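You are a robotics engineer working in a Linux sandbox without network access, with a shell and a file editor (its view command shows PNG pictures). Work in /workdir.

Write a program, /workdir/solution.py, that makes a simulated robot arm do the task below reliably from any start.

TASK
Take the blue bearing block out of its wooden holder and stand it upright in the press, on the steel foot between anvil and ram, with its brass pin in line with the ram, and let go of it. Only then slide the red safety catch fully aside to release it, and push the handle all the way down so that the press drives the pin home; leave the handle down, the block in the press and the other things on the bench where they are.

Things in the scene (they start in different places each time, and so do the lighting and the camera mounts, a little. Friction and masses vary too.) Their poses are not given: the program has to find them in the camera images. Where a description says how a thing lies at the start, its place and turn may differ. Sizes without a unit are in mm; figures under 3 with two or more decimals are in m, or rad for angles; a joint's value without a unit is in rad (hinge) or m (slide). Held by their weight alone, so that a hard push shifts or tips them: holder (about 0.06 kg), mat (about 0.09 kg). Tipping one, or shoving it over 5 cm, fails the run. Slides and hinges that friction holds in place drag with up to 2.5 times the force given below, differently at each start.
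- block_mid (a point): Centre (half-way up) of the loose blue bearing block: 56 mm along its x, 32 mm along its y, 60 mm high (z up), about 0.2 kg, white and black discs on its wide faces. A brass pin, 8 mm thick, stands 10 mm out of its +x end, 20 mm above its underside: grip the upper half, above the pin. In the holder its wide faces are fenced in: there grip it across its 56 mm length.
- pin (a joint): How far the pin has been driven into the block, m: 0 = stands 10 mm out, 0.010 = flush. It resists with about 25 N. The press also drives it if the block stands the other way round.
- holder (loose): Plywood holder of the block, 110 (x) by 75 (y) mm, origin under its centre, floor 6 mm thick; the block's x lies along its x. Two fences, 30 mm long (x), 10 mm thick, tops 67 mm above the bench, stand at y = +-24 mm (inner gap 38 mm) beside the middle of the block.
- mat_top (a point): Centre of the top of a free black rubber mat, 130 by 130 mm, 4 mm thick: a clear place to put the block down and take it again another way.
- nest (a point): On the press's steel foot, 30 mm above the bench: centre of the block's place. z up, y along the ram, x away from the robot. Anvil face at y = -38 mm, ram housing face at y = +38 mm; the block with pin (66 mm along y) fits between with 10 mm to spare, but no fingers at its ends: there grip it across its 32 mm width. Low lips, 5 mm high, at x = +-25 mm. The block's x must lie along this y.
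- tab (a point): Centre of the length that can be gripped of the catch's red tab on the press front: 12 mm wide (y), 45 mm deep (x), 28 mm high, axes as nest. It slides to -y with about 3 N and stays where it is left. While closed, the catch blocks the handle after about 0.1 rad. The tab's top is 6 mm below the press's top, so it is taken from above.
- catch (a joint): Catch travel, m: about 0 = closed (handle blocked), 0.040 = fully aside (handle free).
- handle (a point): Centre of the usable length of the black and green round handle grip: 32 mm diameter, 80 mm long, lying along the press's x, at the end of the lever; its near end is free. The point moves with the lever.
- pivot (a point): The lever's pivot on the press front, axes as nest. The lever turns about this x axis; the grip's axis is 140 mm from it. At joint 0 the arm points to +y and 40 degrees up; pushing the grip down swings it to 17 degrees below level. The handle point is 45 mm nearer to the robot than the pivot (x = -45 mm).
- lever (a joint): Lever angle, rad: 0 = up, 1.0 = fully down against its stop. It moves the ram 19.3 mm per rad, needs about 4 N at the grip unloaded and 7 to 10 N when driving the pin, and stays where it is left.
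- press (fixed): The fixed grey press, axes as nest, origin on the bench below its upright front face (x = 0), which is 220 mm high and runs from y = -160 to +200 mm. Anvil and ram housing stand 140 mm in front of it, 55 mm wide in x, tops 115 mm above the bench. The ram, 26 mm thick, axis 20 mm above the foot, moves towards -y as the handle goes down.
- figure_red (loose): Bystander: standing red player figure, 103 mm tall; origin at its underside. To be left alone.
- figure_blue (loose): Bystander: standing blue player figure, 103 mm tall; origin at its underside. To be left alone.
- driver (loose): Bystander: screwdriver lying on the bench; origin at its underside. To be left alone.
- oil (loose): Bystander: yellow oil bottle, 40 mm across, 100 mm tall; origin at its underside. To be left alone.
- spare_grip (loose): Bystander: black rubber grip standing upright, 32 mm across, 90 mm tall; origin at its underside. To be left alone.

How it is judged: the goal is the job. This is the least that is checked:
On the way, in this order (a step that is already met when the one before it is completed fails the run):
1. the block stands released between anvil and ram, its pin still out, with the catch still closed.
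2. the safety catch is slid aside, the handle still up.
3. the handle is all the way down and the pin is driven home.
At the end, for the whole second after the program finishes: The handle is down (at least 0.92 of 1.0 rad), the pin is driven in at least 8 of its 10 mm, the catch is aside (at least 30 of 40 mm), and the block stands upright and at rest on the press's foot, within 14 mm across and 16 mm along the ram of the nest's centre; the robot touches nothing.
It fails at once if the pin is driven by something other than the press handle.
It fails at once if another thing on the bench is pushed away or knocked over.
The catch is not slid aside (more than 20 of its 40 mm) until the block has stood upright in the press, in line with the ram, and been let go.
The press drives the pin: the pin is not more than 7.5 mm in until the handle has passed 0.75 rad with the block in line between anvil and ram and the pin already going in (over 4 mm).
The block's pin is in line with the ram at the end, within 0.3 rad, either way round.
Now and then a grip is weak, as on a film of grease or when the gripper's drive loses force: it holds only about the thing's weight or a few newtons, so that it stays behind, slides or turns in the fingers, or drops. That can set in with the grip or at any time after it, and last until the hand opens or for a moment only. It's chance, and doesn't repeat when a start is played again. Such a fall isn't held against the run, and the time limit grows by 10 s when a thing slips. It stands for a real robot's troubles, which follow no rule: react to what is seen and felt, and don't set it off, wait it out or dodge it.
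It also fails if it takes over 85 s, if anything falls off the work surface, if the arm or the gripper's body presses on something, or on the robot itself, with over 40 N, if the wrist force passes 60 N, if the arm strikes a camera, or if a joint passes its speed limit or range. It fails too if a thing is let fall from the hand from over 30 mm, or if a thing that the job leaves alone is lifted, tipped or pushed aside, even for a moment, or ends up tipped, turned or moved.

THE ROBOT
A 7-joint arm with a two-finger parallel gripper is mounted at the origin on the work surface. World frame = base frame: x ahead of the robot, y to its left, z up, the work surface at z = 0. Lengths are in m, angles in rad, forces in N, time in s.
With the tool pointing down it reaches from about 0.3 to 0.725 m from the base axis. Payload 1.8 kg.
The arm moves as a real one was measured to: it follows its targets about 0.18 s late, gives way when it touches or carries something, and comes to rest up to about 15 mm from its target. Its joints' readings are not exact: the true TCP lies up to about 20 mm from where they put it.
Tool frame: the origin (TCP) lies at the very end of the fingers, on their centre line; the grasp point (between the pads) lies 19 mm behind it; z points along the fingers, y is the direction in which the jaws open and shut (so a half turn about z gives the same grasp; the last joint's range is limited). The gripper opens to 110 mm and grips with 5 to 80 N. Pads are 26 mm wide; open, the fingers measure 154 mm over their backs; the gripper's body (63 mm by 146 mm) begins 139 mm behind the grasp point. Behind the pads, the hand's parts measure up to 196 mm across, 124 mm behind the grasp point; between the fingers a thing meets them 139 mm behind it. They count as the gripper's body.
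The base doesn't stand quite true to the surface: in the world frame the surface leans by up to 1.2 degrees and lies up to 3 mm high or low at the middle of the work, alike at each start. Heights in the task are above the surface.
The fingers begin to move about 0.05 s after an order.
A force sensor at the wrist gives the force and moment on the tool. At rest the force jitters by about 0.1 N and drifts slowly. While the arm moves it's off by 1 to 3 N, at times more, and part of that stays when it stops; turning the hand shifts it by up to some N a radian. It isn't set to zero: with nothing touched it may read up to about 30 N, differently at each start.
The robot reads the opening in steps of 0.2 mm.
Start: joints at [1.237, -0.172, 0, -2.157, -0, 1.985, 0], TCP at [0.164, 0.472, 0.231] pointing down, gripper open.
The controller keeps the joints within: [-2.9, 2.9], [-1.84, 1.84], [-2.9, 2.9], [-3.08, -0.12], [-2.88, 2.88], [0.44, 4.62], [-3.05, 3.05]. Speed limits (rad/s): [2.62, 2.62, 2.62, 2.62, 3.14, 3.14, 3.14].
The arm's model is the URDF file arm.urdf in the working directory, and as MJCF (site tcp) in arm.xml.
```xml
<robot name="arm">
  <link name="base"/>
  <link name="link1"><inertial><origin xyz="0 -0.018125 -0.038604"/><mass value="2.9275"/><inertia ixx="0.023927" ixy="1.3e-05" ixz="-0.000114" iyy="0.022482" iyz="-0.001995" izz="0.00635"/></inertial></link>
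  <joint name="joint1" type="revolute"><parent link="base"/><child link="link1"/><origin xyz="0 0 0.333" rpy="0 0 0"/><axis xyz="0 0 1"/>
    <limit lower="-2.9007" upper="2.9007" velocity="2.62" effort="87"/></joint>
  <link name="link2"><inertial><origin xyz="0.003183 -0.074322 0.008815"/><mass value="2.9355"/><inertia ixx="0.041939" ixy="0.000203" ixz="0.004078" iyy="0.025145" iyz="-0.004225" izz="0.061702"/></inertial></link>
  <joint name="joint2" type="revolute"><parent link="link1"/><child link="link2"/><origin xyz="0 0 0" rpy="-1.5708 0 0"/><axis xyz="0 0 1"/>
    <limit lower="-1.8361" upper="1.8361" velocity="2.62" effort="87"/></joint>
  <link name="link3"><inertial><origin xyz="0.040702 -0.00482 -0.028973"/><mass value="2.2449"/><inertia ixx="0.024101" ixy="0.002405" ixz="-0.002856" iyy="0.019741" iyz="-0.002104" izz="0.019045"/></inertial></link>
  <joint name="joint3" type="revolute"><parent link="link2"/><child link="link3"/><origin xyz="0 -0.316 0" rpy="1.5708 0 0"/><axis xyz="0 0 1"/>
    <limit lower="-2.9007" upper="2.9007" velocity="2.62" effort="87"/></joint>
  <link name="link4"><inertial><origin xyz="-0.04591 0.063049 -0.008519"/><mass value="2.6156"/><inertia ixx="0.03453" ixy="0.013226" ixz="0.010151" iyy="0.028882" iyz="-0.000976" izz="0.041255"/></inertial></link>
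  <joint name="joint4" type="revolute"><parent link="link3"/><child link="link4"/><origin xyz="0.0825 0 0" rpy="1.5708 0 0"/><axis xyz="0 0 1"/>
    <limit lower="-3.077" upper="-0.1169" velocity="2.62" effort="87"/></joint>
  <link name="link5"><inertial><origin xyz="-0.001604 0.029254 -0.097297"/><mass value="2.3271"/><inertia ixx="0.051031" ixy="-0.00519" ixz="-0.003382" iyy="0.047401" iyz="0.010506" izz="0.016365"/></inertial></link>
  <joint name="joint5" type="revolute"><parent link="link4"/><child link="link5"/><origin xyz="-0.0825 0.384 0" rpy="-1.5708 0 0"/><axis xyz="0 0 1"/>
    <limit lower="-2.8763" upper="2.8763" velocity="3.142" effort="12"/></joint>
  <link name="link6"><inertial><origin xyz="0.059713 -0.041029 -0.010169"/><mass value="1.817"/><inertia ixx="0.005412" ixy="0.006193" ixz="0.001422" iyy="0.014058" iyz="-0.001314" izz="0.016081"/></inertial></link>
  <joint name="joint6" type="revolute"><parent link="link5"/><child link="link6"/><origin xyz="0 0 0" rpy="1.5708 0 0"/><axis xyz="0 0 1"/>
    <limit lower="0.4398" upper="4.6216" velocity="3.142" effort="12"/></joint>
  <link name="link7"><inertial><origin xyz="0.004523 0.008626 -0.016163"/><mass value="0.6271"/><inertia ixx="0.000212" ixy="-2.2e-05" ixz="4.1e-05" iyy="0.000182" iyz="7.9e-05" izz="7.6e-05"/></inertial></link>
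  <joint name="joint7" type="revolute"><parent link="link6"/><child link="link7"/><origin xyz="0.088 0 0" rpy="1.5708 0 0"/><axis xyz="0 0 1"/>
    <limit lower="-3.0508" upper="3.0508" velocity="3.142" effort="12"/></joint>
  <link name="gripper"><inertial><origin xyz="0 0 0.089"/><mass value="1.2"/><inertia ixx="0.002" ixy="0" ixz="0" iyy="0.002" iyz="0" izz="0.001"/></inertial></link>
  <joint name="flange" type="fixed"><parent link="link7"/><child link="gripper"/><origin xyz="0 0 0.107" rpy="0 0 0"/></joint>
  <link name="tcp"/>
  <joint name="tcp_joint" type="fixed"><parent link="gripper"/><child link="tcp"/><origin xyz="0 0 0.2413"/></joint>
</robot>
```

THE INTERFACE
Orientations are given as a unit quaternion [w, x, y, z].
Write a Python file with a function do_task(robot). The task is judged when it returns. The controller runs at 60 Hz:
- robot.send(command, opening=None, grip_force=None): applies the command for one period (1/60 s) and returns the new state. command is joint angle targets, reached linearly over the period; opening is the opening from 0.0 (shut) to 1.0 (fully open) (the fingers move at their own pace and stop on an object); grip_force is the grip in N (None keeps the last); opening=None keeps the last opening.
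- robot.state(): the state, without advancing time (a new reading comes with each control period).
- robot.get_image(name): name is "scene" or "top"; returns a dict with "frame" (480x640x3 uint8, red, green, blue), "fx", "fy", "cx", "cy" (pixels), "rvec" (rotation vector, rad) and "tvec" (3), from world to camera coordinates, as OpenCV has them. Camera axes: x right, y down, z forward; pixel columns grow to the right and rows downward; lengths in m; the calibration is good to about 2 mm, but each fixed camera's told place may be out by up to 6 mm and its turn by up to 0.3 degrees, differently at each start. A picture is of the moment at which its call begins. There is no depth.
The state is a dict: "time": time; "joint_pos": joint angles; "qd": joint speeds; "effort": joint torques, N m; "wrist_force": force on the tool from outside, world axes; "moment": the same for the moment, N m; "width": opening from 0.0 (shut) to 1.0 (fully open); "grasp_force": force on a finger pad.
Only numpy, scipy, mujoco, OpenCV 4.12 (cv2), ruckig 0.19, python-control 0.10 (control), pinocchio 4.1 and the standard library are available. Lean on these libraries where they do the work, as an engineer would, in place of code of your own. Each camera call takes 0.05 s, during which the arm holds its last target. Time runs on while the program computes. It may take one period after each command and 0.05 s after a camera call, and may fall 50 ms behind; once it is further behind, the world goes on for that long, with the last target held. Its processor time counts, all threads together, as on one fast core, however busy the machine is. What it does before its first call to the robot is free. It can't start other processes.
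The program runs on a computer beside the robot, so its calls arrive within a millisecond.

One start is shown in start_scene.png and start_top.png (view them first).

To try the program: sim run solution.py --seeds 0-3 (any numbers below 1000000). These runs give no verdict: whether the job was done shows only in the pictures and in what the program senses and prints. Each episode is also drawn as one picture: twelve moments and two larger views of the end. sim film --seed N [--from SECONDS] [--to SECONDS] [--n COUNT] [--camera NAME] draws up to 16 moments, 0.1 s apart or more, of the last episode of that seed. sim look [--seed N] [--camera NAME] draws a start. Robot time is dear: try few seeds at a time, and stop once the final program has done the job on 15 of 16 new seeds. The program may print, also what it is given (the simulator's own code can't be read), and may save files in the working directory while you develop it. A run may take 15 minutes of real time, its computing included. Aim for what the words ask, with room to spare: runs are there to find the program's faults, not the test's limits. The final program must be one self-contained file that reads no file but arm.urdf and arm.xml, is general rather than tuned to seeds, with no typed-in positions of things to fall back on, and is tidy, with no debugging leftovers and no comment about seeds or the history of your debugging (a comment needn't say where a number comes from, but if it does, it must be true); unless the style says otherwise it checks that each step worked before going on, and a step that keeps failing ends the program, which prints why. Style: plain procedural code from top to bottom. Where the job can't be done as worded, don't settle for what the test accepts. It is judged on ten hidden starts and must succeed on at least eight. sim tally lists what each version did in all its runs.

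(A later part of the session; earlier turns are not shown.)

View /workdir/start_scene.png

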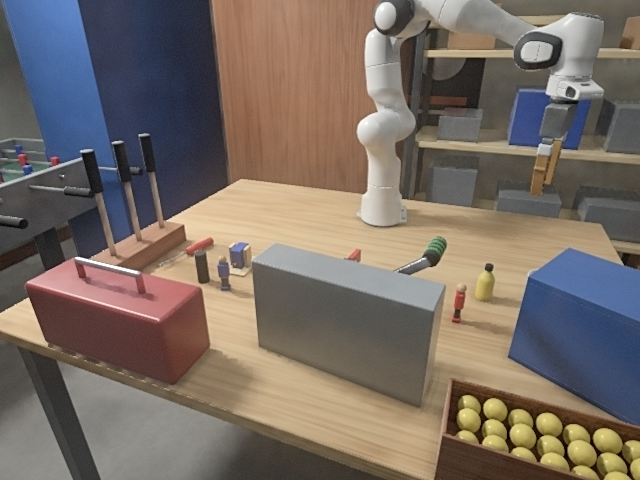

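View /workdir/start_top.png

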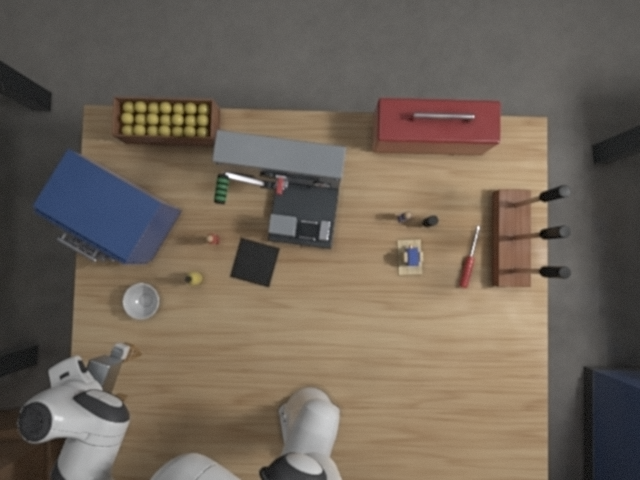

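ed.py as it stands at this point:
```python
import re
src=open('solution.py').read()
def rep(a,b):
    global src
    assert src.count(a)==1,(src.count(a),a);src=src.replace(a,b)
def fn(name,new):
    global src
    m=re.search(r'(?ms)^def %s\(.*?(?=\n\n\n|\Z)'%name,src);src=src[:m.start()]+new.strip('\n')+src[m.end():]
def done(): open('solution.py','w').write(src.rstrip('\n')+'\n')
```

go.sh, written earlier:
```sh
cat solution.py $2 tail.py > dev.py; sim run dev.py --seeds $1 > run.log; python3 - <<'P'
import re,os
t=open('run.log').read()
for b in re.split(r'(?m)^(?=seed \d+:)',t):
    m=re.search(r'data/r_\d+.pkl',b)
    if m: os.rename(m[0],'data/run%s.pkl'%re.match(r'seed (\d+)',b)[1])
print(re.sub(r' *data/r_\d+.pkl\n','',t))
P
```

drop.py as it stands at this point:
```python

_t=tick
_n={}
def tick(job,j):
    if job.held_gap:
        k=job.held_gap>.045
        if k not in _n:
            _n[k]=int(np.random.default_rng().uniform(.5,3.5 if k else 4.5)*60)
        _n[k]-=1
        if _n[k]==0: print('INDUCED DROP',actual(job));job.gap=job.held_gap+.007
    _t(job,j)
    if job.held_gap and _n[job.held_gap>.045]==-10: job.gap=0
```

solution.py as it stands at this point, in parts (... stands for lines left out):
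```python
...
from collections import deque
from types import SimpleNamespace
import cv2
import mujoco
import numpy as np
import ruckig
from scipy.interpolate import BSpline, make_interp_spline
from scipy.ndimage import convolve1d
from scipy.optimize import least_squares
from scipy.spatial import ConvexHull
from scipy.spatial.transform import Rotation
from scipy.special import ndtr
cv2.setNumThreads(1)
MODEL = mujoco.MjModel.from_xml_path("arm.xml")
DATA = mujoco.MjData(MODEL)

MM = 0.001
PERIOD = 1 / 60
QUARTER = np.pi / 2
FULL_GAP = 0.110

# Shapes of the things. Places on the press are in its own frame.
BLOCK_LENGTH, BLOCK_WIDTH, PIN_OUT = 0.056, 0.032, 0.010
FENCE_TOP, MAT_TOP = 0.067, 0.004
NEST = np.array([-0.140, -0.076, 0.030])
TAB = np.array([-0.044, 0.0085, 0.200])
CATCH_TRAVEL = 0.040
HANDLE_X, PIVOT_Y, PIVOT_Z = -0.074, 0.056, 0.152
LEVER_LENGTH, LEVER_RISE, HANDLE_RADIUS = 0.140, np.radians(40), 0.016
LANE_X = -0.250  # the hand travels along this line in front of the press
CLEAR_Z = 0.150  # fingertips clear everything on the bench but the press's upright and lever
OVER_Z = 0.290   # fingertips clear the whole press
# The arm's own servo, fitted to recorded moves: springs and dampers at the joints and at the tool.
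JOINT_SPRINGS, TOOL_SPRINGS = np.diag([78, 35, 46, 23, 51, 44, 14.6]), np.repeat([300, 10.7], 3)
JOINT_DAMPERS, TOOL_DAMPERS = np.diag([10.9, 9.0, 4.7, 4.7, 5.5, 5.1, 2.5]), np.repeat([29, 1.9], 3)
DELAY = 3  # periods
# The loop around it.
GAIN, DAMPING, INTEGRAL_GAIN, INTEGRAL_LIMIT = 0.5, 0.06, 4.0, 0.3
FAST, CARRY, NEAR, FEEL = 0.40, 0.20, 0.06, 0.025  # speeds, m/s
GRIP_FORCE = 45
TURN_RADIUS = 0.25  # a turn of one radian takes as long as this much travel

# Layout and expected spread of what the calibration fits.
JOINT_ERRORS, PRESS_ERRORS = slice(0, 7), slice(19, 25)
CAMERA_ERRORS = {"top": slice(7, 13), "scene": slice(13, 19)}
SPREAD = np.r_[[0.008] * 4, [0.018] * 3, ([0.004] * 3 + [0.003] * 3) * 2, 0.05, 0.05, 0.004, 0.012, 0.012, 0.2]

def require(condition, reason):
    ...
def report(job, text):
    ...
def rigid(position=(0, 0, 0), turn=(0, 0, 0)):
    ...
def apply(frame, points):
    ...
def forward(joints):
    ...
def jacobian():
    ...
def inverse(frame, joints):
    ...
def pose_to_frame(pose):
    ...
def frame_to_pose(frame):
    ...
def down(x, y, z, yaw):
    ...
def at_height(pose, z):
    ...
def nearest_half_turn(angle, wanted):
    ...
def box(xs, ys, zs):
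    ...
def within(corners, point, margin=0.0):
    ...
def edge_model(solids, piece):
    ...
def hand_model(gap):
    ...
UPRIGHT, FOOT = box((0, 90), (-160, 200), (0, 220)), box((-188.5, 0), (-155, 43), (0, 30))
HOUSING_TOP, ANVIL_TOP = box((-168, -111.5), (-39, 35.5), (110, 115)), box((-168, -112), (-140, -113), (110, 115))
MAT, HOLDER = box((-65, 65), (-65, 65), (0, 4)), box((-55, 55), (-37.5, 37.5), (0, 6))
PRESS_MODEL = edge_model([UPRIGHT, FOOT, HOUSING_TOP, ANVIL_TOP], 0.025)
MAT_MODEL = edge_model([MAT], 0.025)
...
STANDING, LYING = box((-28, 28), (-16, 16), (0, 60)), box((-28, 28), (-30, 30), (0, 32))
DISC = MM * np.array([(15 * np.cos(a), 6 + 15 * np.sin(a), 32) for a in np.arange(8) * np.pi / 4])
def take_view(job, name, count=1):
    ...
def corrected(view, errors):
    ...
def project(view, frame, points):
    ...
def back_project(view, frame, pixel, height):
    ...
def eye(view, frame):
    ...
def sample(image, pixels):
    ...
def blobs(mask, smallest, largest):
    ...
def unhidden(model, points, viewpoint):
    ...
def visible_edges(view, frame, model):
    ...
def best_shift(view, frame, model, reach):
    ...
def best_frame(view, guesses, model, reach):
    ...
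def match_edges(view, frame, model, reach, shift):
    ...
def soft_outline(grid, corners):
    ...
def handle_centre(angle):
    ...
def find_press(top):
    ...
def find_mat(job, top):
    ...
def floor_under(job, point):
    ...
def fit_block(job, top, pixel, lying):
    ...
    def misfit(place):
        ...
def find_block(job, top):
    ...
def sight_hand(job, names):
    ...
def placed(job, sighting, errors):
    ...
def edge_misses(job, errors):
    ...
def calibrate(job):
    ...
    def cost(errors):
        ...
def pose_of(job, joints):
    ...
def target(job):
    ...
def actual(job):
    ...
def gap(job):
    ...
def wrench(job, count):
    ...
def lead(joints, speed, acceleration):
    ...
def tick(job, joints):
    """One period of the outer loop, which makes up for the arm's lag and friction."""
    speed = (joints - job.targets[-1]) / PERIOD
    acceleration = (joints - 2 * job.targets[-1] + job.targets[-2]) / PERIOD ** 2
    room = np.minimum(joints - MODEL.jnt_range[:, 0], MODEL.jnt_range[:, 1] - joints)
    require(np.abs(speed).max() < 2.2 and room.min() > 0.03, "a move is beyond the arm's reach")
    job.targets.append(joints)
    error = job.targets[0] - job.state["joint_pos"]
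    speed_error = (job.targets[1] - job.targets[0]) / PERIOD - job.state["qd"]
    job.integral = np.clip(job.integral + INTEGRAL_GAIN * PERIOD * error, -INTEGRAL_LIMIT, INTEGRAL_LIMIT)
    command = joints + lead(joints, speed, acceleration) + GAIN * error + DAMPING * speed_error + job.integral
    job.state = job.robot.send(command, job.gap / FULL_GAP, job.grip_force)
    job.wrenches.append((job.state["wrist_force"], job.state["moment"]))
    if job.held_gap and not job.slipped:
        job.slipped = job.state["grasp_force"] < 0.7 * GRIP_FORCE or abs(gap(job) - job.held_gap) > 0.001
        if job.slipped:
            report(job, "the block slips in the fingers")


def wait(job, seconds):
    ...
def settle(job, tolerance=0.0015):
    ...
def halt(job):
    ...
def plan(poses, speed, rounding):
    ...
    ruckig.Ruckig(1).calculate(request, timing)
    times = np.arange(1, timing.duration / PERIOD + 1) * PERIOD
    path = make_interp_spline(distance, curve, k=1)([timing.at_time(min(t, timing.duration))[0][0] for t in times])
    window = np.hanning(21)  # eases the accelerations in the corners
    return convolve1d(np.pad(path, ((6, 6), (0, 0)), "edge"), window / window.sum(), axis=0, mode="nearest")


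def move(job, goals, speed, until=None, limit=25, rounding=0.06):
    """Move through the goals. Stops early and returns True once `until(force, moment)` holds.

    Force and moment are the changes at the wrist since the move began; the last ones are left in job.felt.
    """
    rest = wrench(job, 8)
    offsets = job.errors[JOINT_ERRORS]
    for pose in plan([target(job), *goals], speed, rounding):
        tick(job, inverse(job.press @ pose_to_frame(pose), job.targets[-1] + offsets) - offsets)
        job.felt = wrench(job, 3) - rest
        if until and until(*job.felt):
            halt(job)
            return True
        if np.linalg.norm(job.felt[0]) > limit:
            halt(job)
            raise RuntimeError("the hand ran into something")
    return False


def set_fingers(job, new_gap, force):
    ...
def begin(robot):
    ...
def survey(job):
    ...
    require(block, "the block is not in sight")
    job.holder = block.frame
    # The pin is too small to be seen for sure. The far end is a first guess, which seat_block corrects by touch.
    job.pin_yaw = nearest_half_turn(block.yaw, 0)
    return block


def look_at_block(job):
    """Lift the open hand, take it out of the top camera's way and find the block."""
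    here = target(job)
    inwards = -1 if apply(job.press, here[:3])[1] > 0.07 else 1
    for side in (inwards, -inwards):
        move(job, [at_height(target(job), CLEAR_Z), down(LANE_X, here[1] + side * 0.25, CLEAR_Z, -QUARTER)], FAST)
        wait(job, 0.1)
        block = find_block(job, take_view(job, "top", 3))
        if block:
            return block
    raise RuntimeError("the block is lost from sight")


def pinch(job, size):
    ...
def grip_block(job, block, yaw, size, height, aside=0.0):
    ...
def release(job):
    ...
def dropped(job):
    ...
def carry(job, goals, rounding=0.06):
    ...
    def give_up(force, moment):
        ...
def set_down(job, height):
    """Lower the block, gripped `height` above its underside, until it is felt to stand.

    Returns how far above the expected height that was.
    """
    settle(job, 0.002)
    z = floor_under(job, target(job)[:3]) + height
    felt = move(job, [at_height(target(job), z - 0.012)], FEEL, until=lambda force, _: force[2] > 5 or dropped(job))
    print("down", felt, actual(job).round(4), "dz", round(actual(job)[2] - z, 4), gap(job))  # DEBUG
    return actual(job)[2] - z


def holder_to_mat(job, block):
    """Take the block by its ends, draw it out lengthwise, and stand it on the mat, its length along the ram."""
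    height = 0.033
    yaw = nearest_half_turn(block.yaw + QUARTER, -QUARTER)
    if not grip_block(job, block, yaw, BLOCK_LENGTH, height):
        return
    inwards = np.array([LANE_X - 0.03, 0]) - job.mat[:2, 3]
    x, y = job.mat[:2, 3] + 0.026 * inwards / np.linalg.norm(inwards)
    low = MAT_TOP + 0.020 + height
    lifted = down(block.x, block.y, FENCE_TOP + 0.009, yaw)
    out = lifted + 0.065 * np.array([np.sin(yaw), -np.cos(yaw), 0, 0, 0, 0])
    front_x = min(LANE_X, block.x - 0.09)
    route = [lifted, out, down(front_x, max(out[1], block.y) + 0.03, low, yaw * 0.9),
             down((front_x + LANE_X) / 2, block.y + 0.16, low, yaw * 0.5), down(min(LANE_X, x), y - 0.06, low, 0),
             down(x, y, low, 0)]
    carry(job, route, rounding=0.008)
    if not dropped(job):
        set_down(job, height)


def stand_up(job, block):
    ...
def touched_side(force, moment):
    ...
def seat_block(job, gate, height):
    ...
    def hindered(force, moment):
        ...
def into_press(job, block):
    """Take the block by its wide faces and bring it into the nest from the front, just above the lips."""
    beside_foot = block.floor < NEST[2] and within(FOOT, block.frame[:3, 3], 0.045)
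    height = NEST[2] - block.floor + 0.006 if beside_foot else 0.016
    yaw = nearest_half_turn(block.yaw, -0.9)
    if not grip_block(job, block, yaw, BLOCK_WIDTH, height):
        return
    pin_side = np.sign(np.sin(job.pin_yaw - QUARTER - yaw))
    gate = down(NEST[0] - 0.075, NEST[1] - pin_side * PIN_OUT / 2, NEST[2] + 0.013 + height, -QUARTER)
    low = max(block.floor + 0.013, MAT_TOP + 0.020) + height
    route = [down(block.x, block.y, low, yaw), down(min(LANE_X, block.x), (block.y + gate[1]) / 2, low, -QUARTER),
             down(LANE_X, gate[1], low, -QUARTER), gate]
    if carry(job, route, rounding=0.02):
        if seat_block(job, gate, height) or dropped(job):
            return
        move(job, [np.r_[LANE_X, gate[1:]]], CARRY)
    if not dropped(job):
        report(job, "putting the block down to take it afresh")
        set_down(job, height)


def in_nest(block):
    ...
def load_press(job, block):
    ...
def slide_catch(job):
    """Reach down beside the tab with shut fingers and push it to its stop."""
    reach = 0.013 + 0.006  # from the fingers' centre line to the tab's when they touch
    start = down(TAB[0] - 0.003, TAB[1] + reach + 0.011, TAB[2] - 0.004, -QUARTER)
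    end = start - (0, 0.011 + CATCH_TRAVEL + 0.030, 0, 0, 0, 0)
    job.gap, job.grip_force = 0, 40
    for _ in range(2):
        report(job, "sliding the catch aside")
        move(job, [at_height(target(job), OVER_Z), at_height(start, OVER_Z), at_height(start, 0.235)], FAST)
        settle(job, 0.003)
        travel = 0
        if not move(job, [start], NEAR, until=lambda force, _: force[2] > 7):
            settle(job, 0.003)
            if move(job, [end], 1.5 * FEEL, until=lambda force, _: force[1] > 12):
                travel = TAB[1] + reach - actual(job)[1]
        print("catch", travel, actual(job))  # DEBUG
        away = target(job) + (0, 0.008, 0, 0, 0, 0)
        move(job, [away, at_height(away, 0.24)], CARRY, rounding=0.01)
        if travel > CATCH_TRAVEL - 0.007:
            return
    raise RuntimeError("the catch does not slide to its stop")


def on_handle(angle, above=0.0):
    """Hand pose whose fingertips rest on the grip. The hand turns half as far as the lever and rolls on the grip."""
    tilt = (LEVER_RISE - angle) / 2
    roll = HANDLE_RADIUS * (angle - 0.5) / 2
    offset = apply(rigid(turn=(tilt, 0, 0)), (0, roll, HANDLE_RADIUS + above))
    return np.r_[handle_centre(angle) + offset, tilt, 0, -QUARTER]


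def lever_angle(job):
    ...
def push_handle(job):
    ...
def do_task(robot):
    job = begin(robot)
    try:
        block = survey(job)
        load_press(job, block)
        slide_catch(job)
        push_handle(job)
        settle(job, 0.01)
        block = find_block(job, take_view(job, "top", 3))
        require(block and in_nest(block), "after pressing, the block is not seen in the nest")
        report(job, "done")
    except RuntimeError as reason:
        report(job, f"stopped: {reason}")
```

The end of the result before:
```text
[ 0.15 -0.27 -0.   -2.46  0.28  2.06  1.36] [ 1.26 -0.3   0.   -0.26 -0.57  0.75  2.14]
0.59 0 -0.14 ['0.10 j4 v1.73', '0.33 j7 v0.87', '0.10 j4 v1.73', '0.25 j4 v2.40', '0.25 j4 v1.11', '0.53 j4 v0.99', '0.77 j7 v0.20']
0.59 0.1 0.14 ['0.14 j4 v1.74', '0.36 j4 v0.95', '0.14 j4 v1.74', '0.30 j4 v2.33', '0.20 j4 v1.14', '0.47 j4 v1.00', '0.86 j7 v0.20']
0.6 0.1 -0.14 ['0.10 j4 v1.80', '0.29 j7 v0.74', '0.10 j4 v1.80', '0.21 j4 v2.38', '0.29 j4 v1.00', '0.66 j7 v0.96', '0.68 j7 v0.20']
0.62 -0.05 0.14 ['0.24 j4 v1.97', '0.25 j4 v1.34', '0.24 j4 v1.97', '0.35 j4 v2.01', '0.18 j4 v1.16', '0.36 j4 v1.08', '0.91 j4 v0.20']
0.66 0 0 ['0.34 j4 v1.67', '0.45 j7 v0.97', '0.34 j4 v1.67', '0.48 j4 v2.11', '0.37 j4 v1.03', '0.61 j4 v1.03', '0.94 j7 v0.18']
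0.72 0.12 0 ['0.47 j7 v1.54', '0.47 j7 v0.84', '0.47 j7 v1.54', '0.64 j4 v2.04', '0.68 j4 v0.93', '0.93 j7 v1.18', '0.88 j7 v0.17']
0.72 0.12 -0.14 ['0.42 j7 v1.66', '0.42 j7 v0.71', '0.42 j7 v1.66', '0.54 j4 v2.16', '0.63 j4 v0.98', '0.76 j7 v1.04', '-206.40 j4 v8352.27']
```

```bash
cd /workdir; python3 - <<'E' || exit
from ed import *
rep('''def move(job''','''def joint_path(job, poses):
    """The joint targets, one by one, that take the hand from its last target through the poses."""
    offsets = job.errors[JOINT_ERRORS]
    joints = job.targets[-1] + offsets
    for pose in poses:
        joints = inverse(job.press @ pose_to_frame(pose), joints)
        yield joints - offsets


def move(job''')
rep('''    offsets = job.errors[JOINT_ERRORS]
    for pose in plan([target(job), *goals], speed, rounding):
        tick(job, inverse(job.press @ pose_to_frame(pose), job.targets[-1] + offsets) - offsets)
''','''    poses = plan([target(job), *goals], speed, rounding)
    preview = np.array(list(joint_path(job, poses[::5])))
    require(np.all((preview > MODEL.jnt_range[:, 0] + 0.04) & (preview < MODEL.jnt_range[:, 1] - 0.04)),
            "a move is beyond the arm's reach")
    excess = np.abs(np.diff(preview, axis=0)).max() / (5 * PERIOD * JOINT_SPEED)
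    if excess > 1:
        poses = plan([target(job), *goals], speed / excess, rounding)
    for joints in joint_path(job, poses):
        tick(job, joints)
''')
rep('''    room = np.minimum(joints - MODEL.jnt_range[:, 0], MODEL.jnt_range[:, 1] - joints)
    require(np.abs(speed).max() < 2.2 and room.min() > 0.03, "a move is beyond the arm's reach")
''','')
rep('GRIP_FORCE = 45\n','JOINT_SPEED = 1.6  # rad/s\n')
rep('FULL_GAP = 0.110\n','FULL_GAP, GRIP_FORCE = 0.110, 45\n')
rep('''The hand turns half as far as the lever and rolls on the grip."""
    tilt = (LEVER_RISE - angle) / 2
    roll = HANDLE_RADIUS * (angle - 0.5) / 2
''','''The hand turns less than the lever and rolls on the grip."""
    tilt = 0.4 * (1 - angle)
    roll = 0.6 * HANDLE_RADIUS * (angle - 0.5)
''')
done()
E
F="grep -v -e cal.\[ -e grip.0.0[35] -e drawn -e pushing.the -e sliding.the -e printed"
sed -i 's/3.5 if k else 4.5/2.0 if k else 5.5/;s/uniform(.5,/uniform(.5 if k else 1.8,/' drop.py
bash go.sh 16-19 drop.py | $F; bash go.sh 22 tip.py | $F
```

```text
seed 16: ran (23.22 s, 0.28 s of it while the program computed)
  peaks (forces smoothed over 0.04 s; joint_speed as a share of its limit): {'wrist_N': 7.12, 'joint_speed': 0.57}
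    [(-0.244, -0.3826, 0.484, 0.006, 0.21)]
      8.8 s  taking the block from the holder to the mat
    INDUCED DROP [-0.3276 -0.3681  0.0627  0.0027  0.009  -1.0026]
     12.9 s  the block slips in the fingers
    down True [-0.3392 -0.3381  0.0549 -0.004   0.0039 -0.9285] dz 0.0219 0.0004957466063348416
    [(-0.3914, -0.3691, 0.655, 0.0, 0.2)]
     16.7 s  taking the block into the press
     21.9 s  stopped: a move is beyond the arm's reach
seed 17: ran (73.03 s, 0.4 s of it while the program computed)
  peaks (forces smoothed over 0.04 s; joint_speed as a share of its limit): {'wrist_N': 14.64, 'joint_speed': 0.57}
    [(-0.3113, -0.3586, 0.01, 0.006, 0.17)]
      8.8 s  taking the block from the holder to the mat
    INDUCED DROP [-0.3766 -0.3565  0.0762  0.0055  0.0078 -1.5431]
     12.9 s  the block slips in the fingers
    [(-0.3973, -0.3248, 0.166, 0.0, 0.2)]
     15.5 s  taking the block into the press
     20.4 s  the block slips in the fingers
     20.5 s  putting the block down to take it afresh
    down False [-0.3964 -0.3246  0.0039 -0.001  -0.0035  0.1651] dz -0.0121 0.031232036199095023
    [(-0.3969, -0.3243, 0.117, 0.0, 0.21)]
     24.4 s  taking the block into the press
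    INDUCED DROP [-0.2123 -0.0702  0.0609 -0.0009 -0.0043 -1.5675]
     33.2 s  the block slips in the fingers
    [(-0.2178, -0.0693, 1.558, 0.0, 0.24)]
     36.1 s  standing the fallen block up
    grip 0.0632076923076923
    [(-0.2187, -0.0634, 1.558, 0.0, 0.23)]
     43.6 s  standing the fallen block up
    grip 0.06295981900452488
    [(-0.2191, -0.0568, 1.563, 0.0, 0.24)]
     50.5 s  standing the fallen block up
    grip 0.0632076923076923
    [(-0.2196, -0.0504, 1.563, 0.0, 0.24)]
     57.5 s  standing the fallen block up
    grip 0.0632076923076923
    [(-0.2201, -0.0439, 1.564, 0.0, 0.24)]
     64.5 s  standing the fallen block up
    grip 0.0632076923076923
    [(-0.2208, -0.0374, 1.569, 0.0, 0.26)]
     71.5 s  stopped: the block could not be stood in the press
seed 18: ran (52.78 s, 0.29 s of it while the program computed)
  peaks (forces smoothed over 0.04 s; joint_speed as a share of its limit): {'wrist_N': 21.73, 'joint_speed': 0.54}
    [(-0.1352, -0.3375, 0.202, 0.006, 0.18)]
      8.8 s  taking the block from the holder to the mat
    INDUCED DROP [-0.1393 -0.3395  0.0715 -0.0039 -0.0055 -1.3706]
     12.9 s  the block slips in the fingers
    [(-0.1645, -0.3393, -0.01, 0.006, 0.16)]
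     15.4 s  taking the block from the holder to the mat
    down True [-0.2771  0.0709  0.037  -0.0009  0.0018  0.0011] dz -0.0 0.054036380090497736
    [(-0.2763, 0.0737, 1.591, 0.004, 0.15)]
     27.0 s  taking the block into the press
    INDUCED DROP [-0.1834 -0.0806  0.0583  0.0003  0.0007 -1.5697]
     33.8 s  the block slips in the fingers
    down True [-0.1403 -0.0808  0.0509 -0.0001  0.0067 -1.5727] dz 0.0049 0.029744796380090494
    [(-0.1409, -0.0816, 1.584, 0.03, 0.18)]
    catch 0.03798981207197141 [-0.046  -0.0105  0.1946  0.0251 -0.0032 -1.5693]
     51.1 s  the handle is on its stop, at 1.01 rad
    [(-0.1409, -0.0853, 1.572, 0.03, 0.18)]
     51.3 s  done
seed 19: ran (43.87 s, 0.28 s of it while the program computed)
  peaks (forces smoothed over 0.04 s; joint_speed as a share of its limit): {'wrist_N': 21.0, 'joint_speed': 0.59}
    [(-0.2232, -0.4355, -0.021, 0.006, 0.2)]
      8.8 s  taking the block from the holder to the mat
    INDUCED DROP [-0.2912 -0.3148  0.0564 -0.0022 -0.0001 -0.9884]
     14.1 s  the block slips in the fingers
    down True [-0.2867 -0.2941  0.0554 -0.0007 -0.0005 -0.8807] dz 0.0224 0.0009914932126696833
    [(-0.2917, -0.2893, 0.82, 0.0, 0.21)]
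     16.9 s  taking the block into the press
    INDUCED DROP [-0.1483 -0.081   0.059   0.      0.     -1.5708]
     25.2 s  the block slips in the fingers
    down True [-0.1375 -0.0807  0.0614  0.0004 -0.004  -1.5705] dz 0.0154 0.030240542986425336
    [(-0.1375, -0.0776, 1.679, 0.03, 0.25)]
    catch 0.03796776271060526 [-0.0469 -0.0105  0.196   0.018  -0.0042 -1.5678]
     42.2 s  the handle is on its stop, at 0.99 rad
    [(-0.1353, -0.0815, 1.534, 0.03, 0.29)]
     42.4 s  done
4 run

seed 22: ran (21.8 s, 0.43 s of it while the program computed)
  peaks (forces smoothed over 0.04 s; joint_speed as a share of its limit): {'wrist_N': 18.14, 'joint_speed': 0.53}
    [(-0.1709, -0.2904, 0.479, 0.006, 0.19)]
      8.8 s  taking the block from the holder to the mat
     12.1 s  the block slips in the fingers
    INDUCED TIP [-0.2728 -0.0147  0.0591  0.6672  0.2745 -1.242 ]
    [(-0.2269, -0.0361, 3.314, 0.0, 0.48)]
    [(-0.2309, -0.0355, 1.706, 0.0, 0.51)]
    []
    [(-0.2265, -0.0367, 3.288, 0.0, 0.48)]
    [(-0.2308, -0.0358, 1.713, 0.0, 0.51)]
    []
     20.3 s  stopped: the block is lost from sight
1 run
```

```bash
cd /workdir; python3 - <<'E' || exit
import ed
from ed import *
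rep('''def look_at_block''','''def in_lane(job, x, y, z, yaw):
    """A travelling pose no nearer to the press than the lane, and not too near the robot's base."""
    base = np.linalg.inv(job.press)[:2, 3]
    nearest_x = base[0] + np.sqrt(max(0, INNER_REACH ** 2 - (y - base[1]) ** 2))
    return down(min(LANE_X, max(x, nearest_x)), y, z, yaw)


def look_at_block''')
rep('FULL_GAP, GRIP_FORCE = 0.110, 45','FULL_GAP, GRIP_FORCE, INNER_REACH = 0.110, 45, 0.32')
a=ed.src.index('    front_x = min');b=ed.src.index('    carry(job, route, rounding=0.008)')
ed.src=ed.src[:a]+'''    route = [lifted, out, in_lane(job, block.x - 0.09, max(out[1], block.y) + 0.03, low, yaw * 0.9),
             in_lane(job, block.x - 0.03, block.y + 0.16, low, yaw * 0.5), in_lane(job, x, y - 0.06, low, 0),
             down(x, y, low, 0)]
'''+ed.src[b:]
rep('down(min(LANE_X, block.x), (block.y','in_lane(job, block.x, (block.y')
rep('''    felt = move(job, [at_height(target(job), z - 0.012)], FEEL, until=lambda force, _: force[2] > 5 or dropped(job))
''','''    if actual(job)[2] > z + 0.002:
        move(job, [at_height(target(job), z - 0.012)], FEEL, until=lambda force, _: force[2] > 5 or dropped(job))
''')
ed.src=''.join(l for l in ed.src.splitlines(True) if '# DEBUG' not in l)
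rep('''        if travel > CATCH_TRAVEL - 0.007:
''','''        if travel > CATCH_TRAVEL - 0.007:
            report(job, f"the catch is on its stop, {travel / MM:.0f} mm aside")
''')
rep('''        report(job, "done")''','''        report(job, f"done: the block stands {(block.x - NEST[0]) / MM:+.0f} mm across and "
                    f"{(block.y - NEST[1]) / MM:+.0f} mm along the ram from the nest's centre")''')
done()
E
python3 -m pyflakes solution.py; awk 'length>120' solution.py; wc -l solution.py; sed -n '1,62p;395,$p' solution.py | cut -c1-125 | head -c 29000
```

```bash
cd /workdir; sim run solution.py --seeds 100-107 | grep -v -e pushing.the -e sliding.the -e printed
```

```text
864 solution.py
"""Move the bearing block from its holder into the press, free the catch and drive the pin home.

The hand is first shown to both cameras. One fit of the hand's and the press's edges then gives the
errors of the joint readings, the errors of the cameras and the pose of the press. All later work
is done in the press's frame, whose z = 0 is the bench.

A hand pose is (x, y, z, tilt about x, tilt about y, yaw) of the fingertips in that frame. With all
angles zero the fingers point down and the jaws open along y.
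"""
from collections import deque
from types import SimpleNamespace

import cv2
import mujoco
import numpy as np
import ruckig
from scipy.interpolate import BSpline, make_interp_spline
from scipy.ndimage import convolve1d
from scipy.optimize import least_squares
from scipy.spatial import ConvexHull
from scipy.spatial.transform import Rotation
from scipy.special import ndtr

cv2.setNumThreads(1)
MODEL = mujoco.MjModel.from_xml_path("arm.xml")
DATA = mujoco.MjData(MODEL)

MM = 0.001
PERIOD = 1 / 60
QUARTER = np.pi / 2
FULL_GAP, GRIP_FORCE, INNER_REACH = 0.110, 45, 0.32

# Shapes of the things. Places on the press are in its own frame.
BLOCK_LENGTH, BLOCK_WIDTH, PIN_OUT = 0.056, 0.032, 0.010
FENCE_TOP, MAT_TOP = 0.067, 0.004
NEST = np.array([-0.140, -0.076, 0.030])
TAB = np.array([-0.044, 0.0085, 0.200])
CATCH_TRAVEL = 0.040
HANDLE_X, PIVOT_Y, PIVOT_Z = -0.074, 0.056, 0.152
LEVER_LENGTH, LEVER_RISE, HANDLE_RADIUS = 0.140, np.radians(40), 0.016

LANE_X = -0.250  # the hand travels along this line in front of the press
CLEAR_Z = 0.150  # fingertips clear everything on the bench but the press's upright and lever
OVER_Z = 0.290   # fingertips clear the whole press

# The arm's own servo, fitted to recorded moves: springs and dampers at the joints and at the tool.
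JOINT_SPRINGS, TOOL_SPRINGS = np.diag([78, 35, 46, 23, 51, 44, 14.6]), np.repeat([300, 10.7], 3)
JOINT_DAMPERS, TOOL_DAMPERS = np.diag([10.9, 9.0, 4.7, 4.7, 5.5, 5.1, 2.5]), np.repeat([29, 1.9], 3)
DELAY = 3  # periods
# The loop around it.
GAIN, DAMPING, INTEGRAL_GAIN, INTEGRAL_LIMIT = 0.5, 0.06, 4.0, 0.3
FAST, CARRY, NEAR, FEEL = 0.40, 0.20, 0.06, 0.025  # speeds, m/s
JOINT_SPEED = 1.6  # rad/s
TURN_RADIUS = 0.25  # a turn of one radian takes as long as this much travel

# Layout and expected spread of what the calibration fits.
JOINT_ERRORS, PRESS_ERRORS = slice(0, 7), slice(19, 25)
CAMERA_ERRORS = {"top": slice(7, 13), "scene": slice(13, 19)}
SPREAD = np.r_[[0.008] * 4, [0.018] * 3, ([0.004] * 3 + [0.003] * 3) * 2, 0.05, 0.05, 0.004, 0.012, 0.012, 0.2]


def require(condition, reason):
        points, pixels, across = sighting.match
        misses.append(np.sum((project(*placed(job, sighting, errors), points) - pixels) * across, axis=1))
    return np.concatenate(misses)


def calibrate(job):
    """Fit joint errors, camera errors and the press's pose to all sightings so far."""
    def cost(errors):
        misses = edge_misses(job, errors)
        return np.r_[errors / SPREAD, 2.5 * misses / (1 + (misses / 0.4) ** 2) ** 0.35]

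    for reach in (3, 2, 1.5):
        for sighting in job.sightings:
            view, frame = placed(job, sighting, job.errors)
            shift = best_shift(view, frame, sighting.model, 14)[1] if sighting.match is None else 0
            sighting.match = match_edges(view, frame, sighting.model, reach, shift)
        job.errors = least_squares(cost, job.errors, x_scale=SPREAD, max_nfev=10, ftol=1e-3).x
    require(np.median(np.abs(edge_misses(job, job.errors))) < 0.5, "the cameras and the arm do not agree")
    job.press = job.rough_press @ rigid(*job.errors[PRESS_ERRORS].reshape(2, 3))


# ---------------------------------------------------------------- moving

def pose_of(job, joints):
    return frame_to_pose(np.linalg.inv(job.press) @ forward(joints + job.errors[JOINT_ERRORS]))


def target(job):
    return pose_of(job, job.targets[-1])


def actual(job):
    return pose_of(job, job.state["joint_pos"])


def gap(job):
    return job.state["width"] * FULL_GAP


def wrench(job, count):
    """Force and moment at the wrist, as two rows in the press's axes: the mean of the last readings."""
    return np.mean(list(job.wrenches)[-count:], axis=0) @ job.press[:3, :3]


def lead(joints, speed, acceleration):
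    """How far a command must run ahead for the arm's servo to make this motion."""
    forward(joints)
    tool, inertial = jacobian(), np.zeros(7)
    mujoco.mj_forward(MODEL, DATA)
    mujoco.mj_mulM(MODEL, DATA, inertial, acceleration)
    return np.linalg.solve(JOINT_SPRINGS + tool.T * TOOL_SPRINGS @ tool,
                           (JOINT_DAMPERS + tool.T * TOOL_DAMPERS @ tool) @ speed + inertial)


def tick(job, joints):
    """One period of the outer loop, which makes up for the arm's lag and friction."""
    speed = (joints - job.targets[-1]) / PERIOD
    acceleration = (joints - 2 * job.targets[-1] + job.targets[-2]) / PERIOD ** 2
    job.targets.append(joints)
    error = job.targets[0] - job.state["joint_pos"]
    speed_error = (job.targets[1] - job.targets[0]) / PERIOD - job.state["qd"]
    job.integral = np.clip(job.integral + INTEGRAL_GAIN * PERIOD * error, -INTEGRAL_LIMIT, INTEGRAL_LIMIT)
    command = joints + lead(joints, speed, acceleration) + GAIN * error + DAMPING * speed_error + job.integral
    job.state = job.robot.send(command, job.gap / FULL_GAP, job.grip_force)
    job.wrenches.append((job.state["wrist_force"], job.state["moment"]))
    if job.held_gap and not job.slipped:
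        job.slipped = job.state["grasp_force"] < 0.7 * GRIP_FORCE or abs(gap(job) - job.held_gap) > 0.001
        if job.slipped:
            report(job, "the block slips in the fingers")


def wait(job, seconds):
    for _ in range(round(seconds / PERIOD)):
        tick(job, job.targets[-1])


def settle(job, tolerance=0.0015):
    """Wait, for a second at most, until the hand is at rest on its target."""
    for _ in range(20):
        wait(job, 0.05)
        if np.linalg.norm((actual(job) - target(job))[:3]) < tolerance and np.abs(job.state["qd"]).max() < 0.03:
            break
    job.free_integral = job.integral


def halt(job):
    """Stop as soon as the arm can, and drop the push that the loop has built up since it last settled."""
    job.integral = job.free_integral
    joints, speed = job.state["joint_pos"], job.state["qd"]
    job.targets.extend(joints + k * PERIOD * speed for k in range(-1, DELAY))
    for share in np.linspace(0.9, 0, 10):
        tick(job, job.targets[-1] + share * PERIOD * speed)


def plan(poses, speed, rounding):
    """One pose per period along the line through `poses`, its corners cut by up to `rounding`."""
    scale = np.array([1, 1, 1, TURN_RADIUS, TURN_RADIUS, TURN_RADIUS])
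    controls = [poses[0]]
    for a, b in zip(poses, poses[1:]):
        share = rounding / max(np.linalg.norm((b - a) * scale), 3 * rounding)
        controls += [a + share * (b - a), b - share * (b - a), b]
    knots = np.r_[0, 0, 0, np.linspace(0, 1, len(controls) - 2), 1, 1, 1]
    curve = BSpline(knots, controls, 3)(np.linspace(0, 1, 600))
    distance = np.r_[0, np.cumsum(np.linalg.norm(np.diff(curve, axis=0) * scale, axis=1) + 1e-9)]
    request, timing = ruckig.InputParameter(1), ruckig.Trajectory(1)
    request.current_position, request.target_position = [0], [distance[-1]]
    request.max_velocity, request.max_acceleration, request.max_jerk = [speed], [1.0], [12.0]
    ruckig.Ruckig(1).calculate(request, timing)
    times = np.arange(1, timing.duration / PERIOD + 1) * PERIOD
    path = make_interp_spline(distance, curve, k=1)([timing.at_time(min(t, timing.duration))[0][0] for t in times])
    window = np.hanning(21)  # eases the accelerations in the corners
    return convolve1d(np.pad(path, ((6, 6), (0, 0)), "edge"), window / window.sum(), axis=0, mode="nearest")


def joint_path(job, poses):
    """The joint targets, one by one, that take the hand from its last target through the poses."""
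    offsets = job.errors[JOINT_ERRORS]
    joints = job.targets[-1] + offsets
    for pose in poses:
        joints = inverse(job.press @ pose_to_frame(pose), joints)
        yield joints - offsets


def move(job, goals, speed, until=None, limit=25, rounding=0.06):
    """Move through the goals. Stops early and returns True once `until(force, moment)` holds.

    Force and moment are the changes at the wrist since the move began; the last ones are left in job.felt.
    """
    rest = wrench(job, 8)
    poses = plan([target(job), *goals], speed, rounding)
    preview = np.array(list(joint_path(job, poses[::5])))
    require(np.all((preview > MODEL.jnt_range[:, 0] + 0.04) & (preview < MODEL.jnt_range[:, 1] - 0.04)),
            "a move is beyond the arm's reach")
    excess = np.abs(np.diff(preview, axis=0)).max() / (5 * PERIOD * JOINT_SPEED)
    if excess > 1:
        poses = plan([target(job), *goals], speed / excess, rounding)
    for joints in joint_path(job, poses):
        tick(job, joints)
        job.felt = wrench(job, 3) - rest
        if until and until(*job.felt):
            halt(job)
            return True
        if np.linalg.norm(job.felt[0]) > limit:
            halt(job)
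            raise RuntimeError("the hand ran into something")
    return False


def set_fingers(job, new_gap, force):
    """Order an opening and wait until the fingers stand still."""
    job.gap, job.grip_force = new_gap, force
    wait(job, 0.1)
    for _ in range(20):
        before = gap(job)
        wait(job, 0.07)
        if abs(gap(job) - before) < 0.0005:
            break


# ---------------------------------------------------------------- the steps

def begin(robot):
    """The record of everything that the steps share."""
    state = robot.state()
    return SimpleNamespace(
        robot=robot, state=state, targets=deque([state["joint_pos"]] * (DELAY + 1), DELAY + 1),
        integral=np.zeros(7), free_integral=np.zeros(7),
        wrenches=deque([(state["wrist_force"], state["moment"])], 8), felt=np.zeros((2, 3)),
        gap=0.070, grip_force=20, held_gap=None, held_yaw=None, slipped=False,
        errors=np.zeros(len(SPREAD)), sightings=[],
        rough_press=None, press=np.eye(4), mat=None, holder=None, pin_yaw=None)


def survey(job):
    """Look at the bench, show the hand to the cameras, and return the block."""
    top, scene = take_view(job, "top", 3), take_view(job, "scene", 2)
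    job.rough_press = find_press(top)
    job.sightings = [SimpleNamespace(view=view, joints=None, model=PRESS_MODEL, match=None) for view in (top, scene)]
    # World poses, well above the bench. The top camera sees the fingers only when the hand is tilted.
    for pose, cameras in (((0.52, 0.30, 0.33, 0.3, -0.7, 0.4), ("top", "scene")),
                          ((0.46, 0.10, 0.29, 0, 0, 0), ("scene",)),
                          ((0.64, -0.05, 0.33, 0, -0.7, 0), ("top", "scene")),
                          ((0.48, -0.30, 0.27, -0.3, -0.65, -0.6), ("top", "scene")),
                          ((0.42, -0.32, 0.20, 0, 0, -0.9), ("scene",))):
        move(job, [np.array(pose)], FAST)
        settle(job, 0.01)
        sight_hand(job, cameras)
    calibrate(job)
    top = corrected(top, job.errors)
    job.mat = find_mat(job, top)
    block = find_block(job, top)
    require(block, "the block is not in sight")
    job.holder = block.frame
    # The pin is too small to be seen for sure. The far end is a first guess, which seat_block corrects by touch.
    job.pin_yaw = nearest_half_turn(block.yaw, 0)
    return block


def in_lane(job, x, y, z, yaw):
    """A travelling pose no nearer to the press than the lane, and not too near the robot's base."""
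    base = np.linalg.inv(job.press)[:2, 3]
    nearest_x = base[0] + np.sqrt(max(0, INNER_REACH ** 2 - (y - base[1]) ** 2))
    return down(min(LANE_X, max(x, nearest_x)), y, z, yaw)


def look_at_block(job):
    """Lift the open hand, take it out of the top camera's way and find the block."""
    here = target(job)
    inwards = -1 if apply(job.press, here[:3])[1] > 0.07 else 1
    for side in (inwards, -inwards):
        move(job, [at_height(target(job), CLEAR_Z), down(LANE_X, here[1] + side * 0.25, CLEAR_Z, -QUARTER)], FAST)
        wait(job, 0.1)
        block = find_block(job, take_view(job, "top", 3))
        if block:
            return block
    raise RuntimeError("the block is lost from sight")


def pinch(job, size):
    """Shut the fingers on the block. True if they find it `size` wide."""
    settle(job)
    set_fingers(job, 0, 8)  # too gentle to drive the pin, should a finger be on it
    if abs(gap(job) - size) > 0.003:
        return False
    set_fingers(job, 0, GRIP_FORCE)
    job.held_gap, job.held_yaw, job.slipped = gap(job), actual(job)[5], False
    return True


def grip_block(job, block, yaw, size, height, aside=0.0):
    """Grip the block across `size`, the fingertips `height` above its underside and `aside` along its y."""
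    grip = down(*apply(block.frame, (0, aside, height)), yaw)
    job.pin_yaw = nearest_half_turn(block.yaw, job.pin_yaw)
    job.gap = size + 0.030
    move(job, [at_height(grip, max(CLEAR_Z, target(job)[2] - 0.08)), at_height(grip, block.floor + 0.08)], FAST)
    settle(job, 0.003)
    obstructed = move(job, [grip], NEAR, until=lambda force, _: force[2] > 7)
    return not obstructed and pinch(job, size)


def release(job):
    width = job.held_gap or gap(job)
    if job.held_gap:
        job.pin_yaw += actual(job)[5] - job.held_yaw
    job.held_gap = None
    set_fingers(job, min(width + 0.026, FULL_GAP), 20)


def dropped(job):
    return gap(job) < job.held_gap - 0.006


def carry(job, goals, rounding=0.06):
    """Move with the block. Gives up (False) if it drops, or if it has slipped and there is room to put it down."""
    def give_up(force, moment):
        if not job.slipped:
            return False
        here = actual(job)
        from_holder = here[:2] - job.holder[:2, 3]
        in_holder = np.linalg.norm(from_holder) < 0.003
        past_holder = np.linalg.norm(from_holder) > 0.08 and from_holder[1] > 0.03
        return dropped(job) or in_holder or (past_holder and here[0] < LANE_X + 0.01)

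    return not move(job, goals, CARRY, until=give_up, rounding=rounding)


def set_down(job, height):
    """Lower the block, gripped `height` above its underside, until it is felt to stand.

    Returns how far above the expected height that was.
    """
    settle(job, 0.002)
    z = floor_under(job, target(job)[:3]) + height
    if actual(job)[2] > z + 0.002:
        move(job, [at_height(target(job), z - 0.012)], FEEL, until=lambda force, _: force[2] > 5 or dropped(job))
    return actual(job)[2] - z


def holder_to_mat(job, block):
    """Take the block by its ends, draw it out lengthwise, and stand it on the mat, its length along the ram."""
    height = 0.033
    yaw = nearest_half_turn(block.yaw + QUARTER, -QUARTER)
    if not grip_block(job, block, yaw, BLOCK_LENGTH, height):
        return
    inwards = np.array([LANE_X - 0.03, 0]) - job.mat[:2, 3]
    x, y = job.mat[:2, 3] + 0.026 * inwards / np.linalg.norm(inwards)
    low = MAT_TOP + 0.020 + height
    lifted = down(block.x, block.y, FENCE_TOP + 0.009, yaw)
    out = lifted + 0.065 * np.array([np.sin(yaw), -np.cos(yaw), 0, 0, 0, 0])
    route = [lifted, out, in_lane(job, block.x - 0.09, max(out[1], block.y) + 0.03, low, yaw * 0.9),
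             in_lane(job, block.x - 0.03, block.y + 0.16, low, yaw * 0.5), in_lane(job, x, y - 0.06, low, 0),
             down(x, y, low, 0)]
    carry(job, route, rounding=0.008)
    if not dropped(job):
        set_down(job, height)


def stand_up(job, block):
    """Lay a fallen block in the open, take it again with the hand slanted, and swing it onto its underside."""
    height, standing_height = 0.008, 0.036
    yaw = nearest_half_turn(block.yaw + QUARTER, -0.9)
    if not grip_block(job, block, yaw, BLOCK_LENGTH, height, aside=0.014):
        return
    top_side = np.sign(np.cos(block.yaw - QUARTER - yaw))
    spot = down(LANE_X - 0.02, NEST[1], block.floor + 0.022 + height, -QUARTER)
    arrived = carry(job, [at_height(target(job), spot[2]), spot], rounding=0.01)
    if not dropped(job):
        set_down(job, height)
    if not arrived or dropped(job):
        return
    release(job)
    slant = np.array([0, 0, 0, top_side * np.pi / 4, 0, 0])
    grip = down(spot[0], spot[1] - top_side * 0.008, 0.015, -QUARTER)
    move(job, [at_height(spot, 0.028), at_height(spot, 0.028) - slant, grip - slant], CARRY, rounding=0.01)
    if pinch(job, BLOCK_LENGTH):
        raised = at_height(grip, standing_height + 0.02)
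        if not move(job, [raised - slant, raised + slant], CARRY, until=lambda *_: dropped(job), rounding=0.01):
            set_down(job, standing_height)


def touched_side(force, moment):
    """The end of the block (+1 or -1, along y) that met the press on the way in, or 0 if neither did."""
    if force[0] > -3:
        return -np.sign(moment[0])
    return np.sign(moment[2]) if abs(moment[2]) > 0.06 else 0


def seat_block(job, gate, height):
    """Pass the block from the gate into the nest and stand it there, moving aside from whatever it touches.

    If that fails (False), the hand is left at the gate, unless the block has dropped.
    """
    def hindered(force, moment):
        return force[0] < -5 or abs(moment[0]) > 0.5 or dropped(job)

    for _ in range(4):
        settle(job)
        if job.slipped:
            break
        inside = np.r_[NEST[0], gate[1:]]
        if move(job, [inside], NEAR, until=hindered):
            side = touched_side(*job.felt)
        elif set_down(job, height) < 0.007 or job.slipped:
            return True
        else:
            side = 1  # it hangs on the tip of the ram
        if dropped(job):
            break
        report(job, "the block touched the press on its way in")
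        back, gate = gate, gate - (0, side * 0.006, 0, 0, 0, 0)
        carry(job, [at_height(target(job), gate[2]), back, gate], rounding=0.005)
        if side == 0:
            break
    return False


def into_press(job, block):
    """Take the block by its wide faces and bring it into the nest from the front, just above the lips."""
    beside_foot = block.floor < NEST[2] and within(FOOT, block.frame[:3, 3], 0.045)
    height = NEST[2] - block.floor + 0.006 if beside_foot else 0.016
    yaw = nearest_half_turn(block.yaw, -0.9)
    if not grip_block(job, block, yaw, BLOCK_WIDTH, height):
        return
    pin_side = np.sign(np.sin(job.pin_yaw - QUARTER - yaw))
    gate = down(NEST[0] - 0.075, NEST[1] - pin_side * PIN_OUT / 2, NEST[2] + 0.013 + height, -QUARTER)
    low = max(block.floor + 0.013, MAT_TOP + 0.020) + height
    route = [down(block.x, block.y, low, yaw), in_lane(job, block.x, (block.y + gate[1]) / 2, low, -QUARTER),
             down(LANE_X, gate[1], low, -QUARTER), gate]
    if carry(job, route, rounding=0.02):
        if seat_block(job, gate, height) or dropped(job):
            return
        move(job, [np.r_[LANE_X, gate[1:]]], CARRY)
    if not dropped(job):
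        report(job, "putting the block down to take it afresh")
        set_down(job, height)


def in_nest(block):
    return (not block.lying and abs(block.x - NEST[0]) < 0.008 and abs(block.y - NEST[1]) < 0.013
            and abs(nearest_half_turn(block.yaw, QUARTER) - QUARTER) < 0.15)


def load_press(job, block):
    """Bring the block on from wherever it was last seen, until it is seen standing in the nest."""
    for _ in range(8):
        if block.lying:
            report(job, "standing the fallen block up")
            stand_up(job, block)
        elif np.linalg.norm((block.frame - job.holder)[:2, 3]) < 0.04:
            report(job, "taking the block from the holder to the mat")
            holder_to_mat(job, block)
        else:
            report(job, "taking the block into the press")
            into_press(job, block)
        release(job)
        block = look_at_block(job)
        if in_nest(block):
            return
    raise RuntimeError("the block could not be stood in the press")


def slide_catch(job):
    """Reach down beside the tab with shut fingers and push it to its stop."""
    reach = 0.013 + 0.006  # from the fingers' centre line to the tab's when they touch
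    start = down(TAB[0] - 0.003, TAB[1] + reach + 0.011, TAB[2] - 0.004, -QUARTER)
    end = start - (0, 0.011 + CATCH_TRAVEL + 0.030, 0, 0, 0, 0)
    job.gap, job.grip_force = 0, 40
    for _ in range(2):
        report(job, "sliding the catch aside")
        move(job, [at_height(target(job), OVER_Z), at_height(start, OVER_Z), at_height(start, 0.235)], FAST)
        settle(job, 0.003)
        travel = 0
        if not move(job, [start], NEAR, until=lambda force, _: force[2] > 7):
            settle(job, 0.003)
            if move(job, [end], 1.5 * FEEL, until=lambda force, _: force[1] > 12):
                travel = TAB[1] + reach - actual(job)[1]
        away = target(job) + (0, 0.008, 0, 0, 0, 0)
        move(job, [away, at_height(away, 0.24)], CARRY, rounding=0.01)
        if travel > CATCH_TRAVEL - 0.007:
            report(job, f"the catch is on its stop, {travel / MM:.0f} mm aside")
            return
    raise RuntimeError("the catch does not slide to its stop")


def on_handle(angle, above=0.0):
    """Hand pose whose fingertips rest on the grip. The hand turns less than the lever and rolls on the grip."""
    tilt = 0.4 * (1 - angle)
    roll = 0.6 * HANDLE_RADIUS * (angle - 0.5)
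    offset = apply(rigid(turn=(tilt, 0, 0)), (0, roll, HANDLE_RADIUS + above))
    return np.r_[handle_centre(angle) + offset, tilt, 0, -QUARTER]


def lever_angle(job):
    """The lever's angle, from where the fingertips resting on it are."""
    return least_squares(lambda angle: (on_handle(angle[0]) - actual(job))[2] / MM, 0.5).x[0]


def push_handle(job):
    """Push the grip along its arc until the stop is felt, and lift the hand off."""
    start = on_handle(0, 0.015)
    for _ in range(2):
        report(job, "pushing the handle down")
        move(job, [at_height(target(job), OVER_Z), at_height(start, OVER_Z), start], FAST)
        settle(job, 0.003)
        jammed = move(job, [on_handle(angle) for angle in np.linspace(0, 0.85, 10)], NEAR,
                      until=lambda force, _: np.linalg.norm(force) > 30, limit=40)
        at_stop = not jammed and move(job, [on_handle(angle) for angle in np.linspace(0.9, 1.2, 4)], FEEL,
                                      until=lambda force, _: force[2] > 14)
        angle = lever_angle(job)
        move(job, [on_handle(angle, 0.06)], CARRY, limit=40)
        if at_stop and angle > 0.94:
            report(job, f"the handle is on its stop, at {angle:.2f} rad")
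            return
    raise RuntimeError(f"the handle does not reach its stop (hand at {angle:.2f} rad)")


def do_task(robot):
    job = begin(robot)
    try:
        block = survey(job)
        load_press(job, block)
        slide_catch(job)
        push_handle(job)
        settle(job, 0.01)
        block = find_block(job, take_view(job, "top", 3))
        require(block and in_nest(block), "after pressing, the block is not seen in the nest")
        report(job, f"done: the block stands {(block.x - NEST[0]) / MM:+.0f} mm across and "
                    f"{(block.y - NEST[1]) / MM:+.0f} mm along the ram from the nest's centre")
    except RuntimeError as reason:
        report(job, f"stopped: {reason}")
```

```text
seed 100: ran (46.3 s, 0.3 s of it while the program computed)
  peaks (forces smoothed over 0.04 s; joint_speed as a share of its limit): {'wrist_N': 21.38, 'joint_speed': 0.51}
      8.8 s  taking the block from the holder to the mat
     20.0 s  taking the block into the press
     37.3 s  the catch is on its stop, 38 mm aside
     44.6 s  the handle is on its stop, at 0.98 rad
     44.9 s  done: the block stands +1 mm across and -9 mm along the ram from the nest's centre
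seed 101: ran (46.63 s, 0.28 s of it while the program computed)
  peaks (forces smoothed over 0.04 s; joint_speed as a share of its limit): {'wrist_N': 21.94, 'joint_speed': 0.51}
      8.8 s  taking the block from the holder to the mat
     20.9 s  taking the block into the press
     37.6 s  the catch is on its stop, 39 mm aside
     45.0 s  the handle is on its stop, at 0.99 rad
     45.2 s  done: the block stands +3 mm across and -8 mm along the ram from the nest's centre
seed 102: ran (47.34 s, 0.28 s of it while the program computed)
  peaks (forces smoothed over 0.04 s; joint_speed as a share of its limit): {'wrist_N': 20.73, 'joint_speed': 0.51}
      8.8 s  taking the block from the holder to the mat
     21.0 s  taking the block into the press
     38.2 s  the catch is on its stop, 39 mm aside
     45.7 s  the handle is on its stop, at 1.00 rad
     45.9 s  done: the block stands +1 mm across and -7 mm along the ram from the nest's centre
seed 103: ran (47.08 s, 0.28 s of it while the program computed)
  peaks (forces smoothed over 0.04 s; joint_speed as a share of its limit): {'wrist_N': 21.36, 'joint_speed': 0.51}
      8.8 s  taking the block from the holder to the mat
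     20.7 s  taking the block into the press
     38.2 s  the catch is on its stop, 37 mm aside
     45.6 s  the handle is on its stop, at 1.00 rad
     45.6 s  done: the block stands +2 mm across and -8 mm along the ram from the nest's centre
seed 104: ran (46.86 s, 0.28 s of it while the program computed)
  peaks (forces smoothed over 0.04 s; joint_speed as a share of its limit): {'wrist_N': 21.61, 'joint_speed': 0.52}
      8.8 s  taking the block from the holder to the mat
     20.2 s  taking the block into the press
     37.9 s  the catch is on its stop, 38 mm aside
     45.2 s  the handle is on its stop, at 0.98 rad
     45.4 s  done: the block stands +3 mm across and -7 mm along the ram from the nest's centre
seed 105: ran (45.88 s, 0.27 s of it while the program computed)
  peaks (forces smoothed over 0.04 s; joint_speed as a share of its limit): {'wrist_N': 20.26, 'joint_speed': 0.51}
      8.8 s  taking the block from the holder to the mat
     20.5 s  taking the block into the press
     36.9 s  the catch is on its stop, 38 mm aside
     44.2 s  the handle is on its stop, at 0.98 rad
     44.4 s  done: the block stands +2 mm across and -9 mm along the ram from the nest's centre
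seed 106: ran (46.66 s, 0.29 s of it while the program computed)
  peaks (forces smoothed over 0.04 s; joint_speed as a share of its limit): {'wrist_N': 20.49, 'joint_speed': 0.53}
      8.4 s  taking the block from the holder to the mat
     20.9 s  taking the block into the press
     37.7 s  the catch is on its stop, 38 mm aside
     45.0 s  the handle is on its stop, at 0.99 rad
     45.2 s  done: the block stands +4 mm across and -9 mm along the ram from the nest's centre
seed 107: ran (45.78 s, 0.26 s of it while the program computed)
  peaks (forces smoothed over 0.04 s; joint_speed as a share of its limit): {'wrist_N': 20.87, 'joint_speed': 0.51}
      8.8 s  taking the block from the holder to the mat
     19.8 s  taking the block into the press
     36.8 s  the catch is on its stop, 38 mm aside
     44.1 s  the handle is on its stop, at 0.98 rad
     44.3 s  done: the block stands +2 mm across and -10 mm along the ram from the nest's centre
seed 100 drawn, picture: /workdir/pics/film_70_100.png
seed 101 drawn, picture: /workdir/pics/film_70_101.png
seed 102 drawn, picture: /workdir/pics/film_70_102.png
seed 103 drawn, picture: /workdir/pics/film_70_103.png
seed 104 drawn, picture: /workdir/pics/film_70_104.png
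seed 105 drawn, picture: /workdir/pics/film_70_105.png
seed 106 drawn, picture: /workdir/pics/film_70_106.png
seed 107 drawn, picture: /workdir/pics/film_70_107.png
8 run
```

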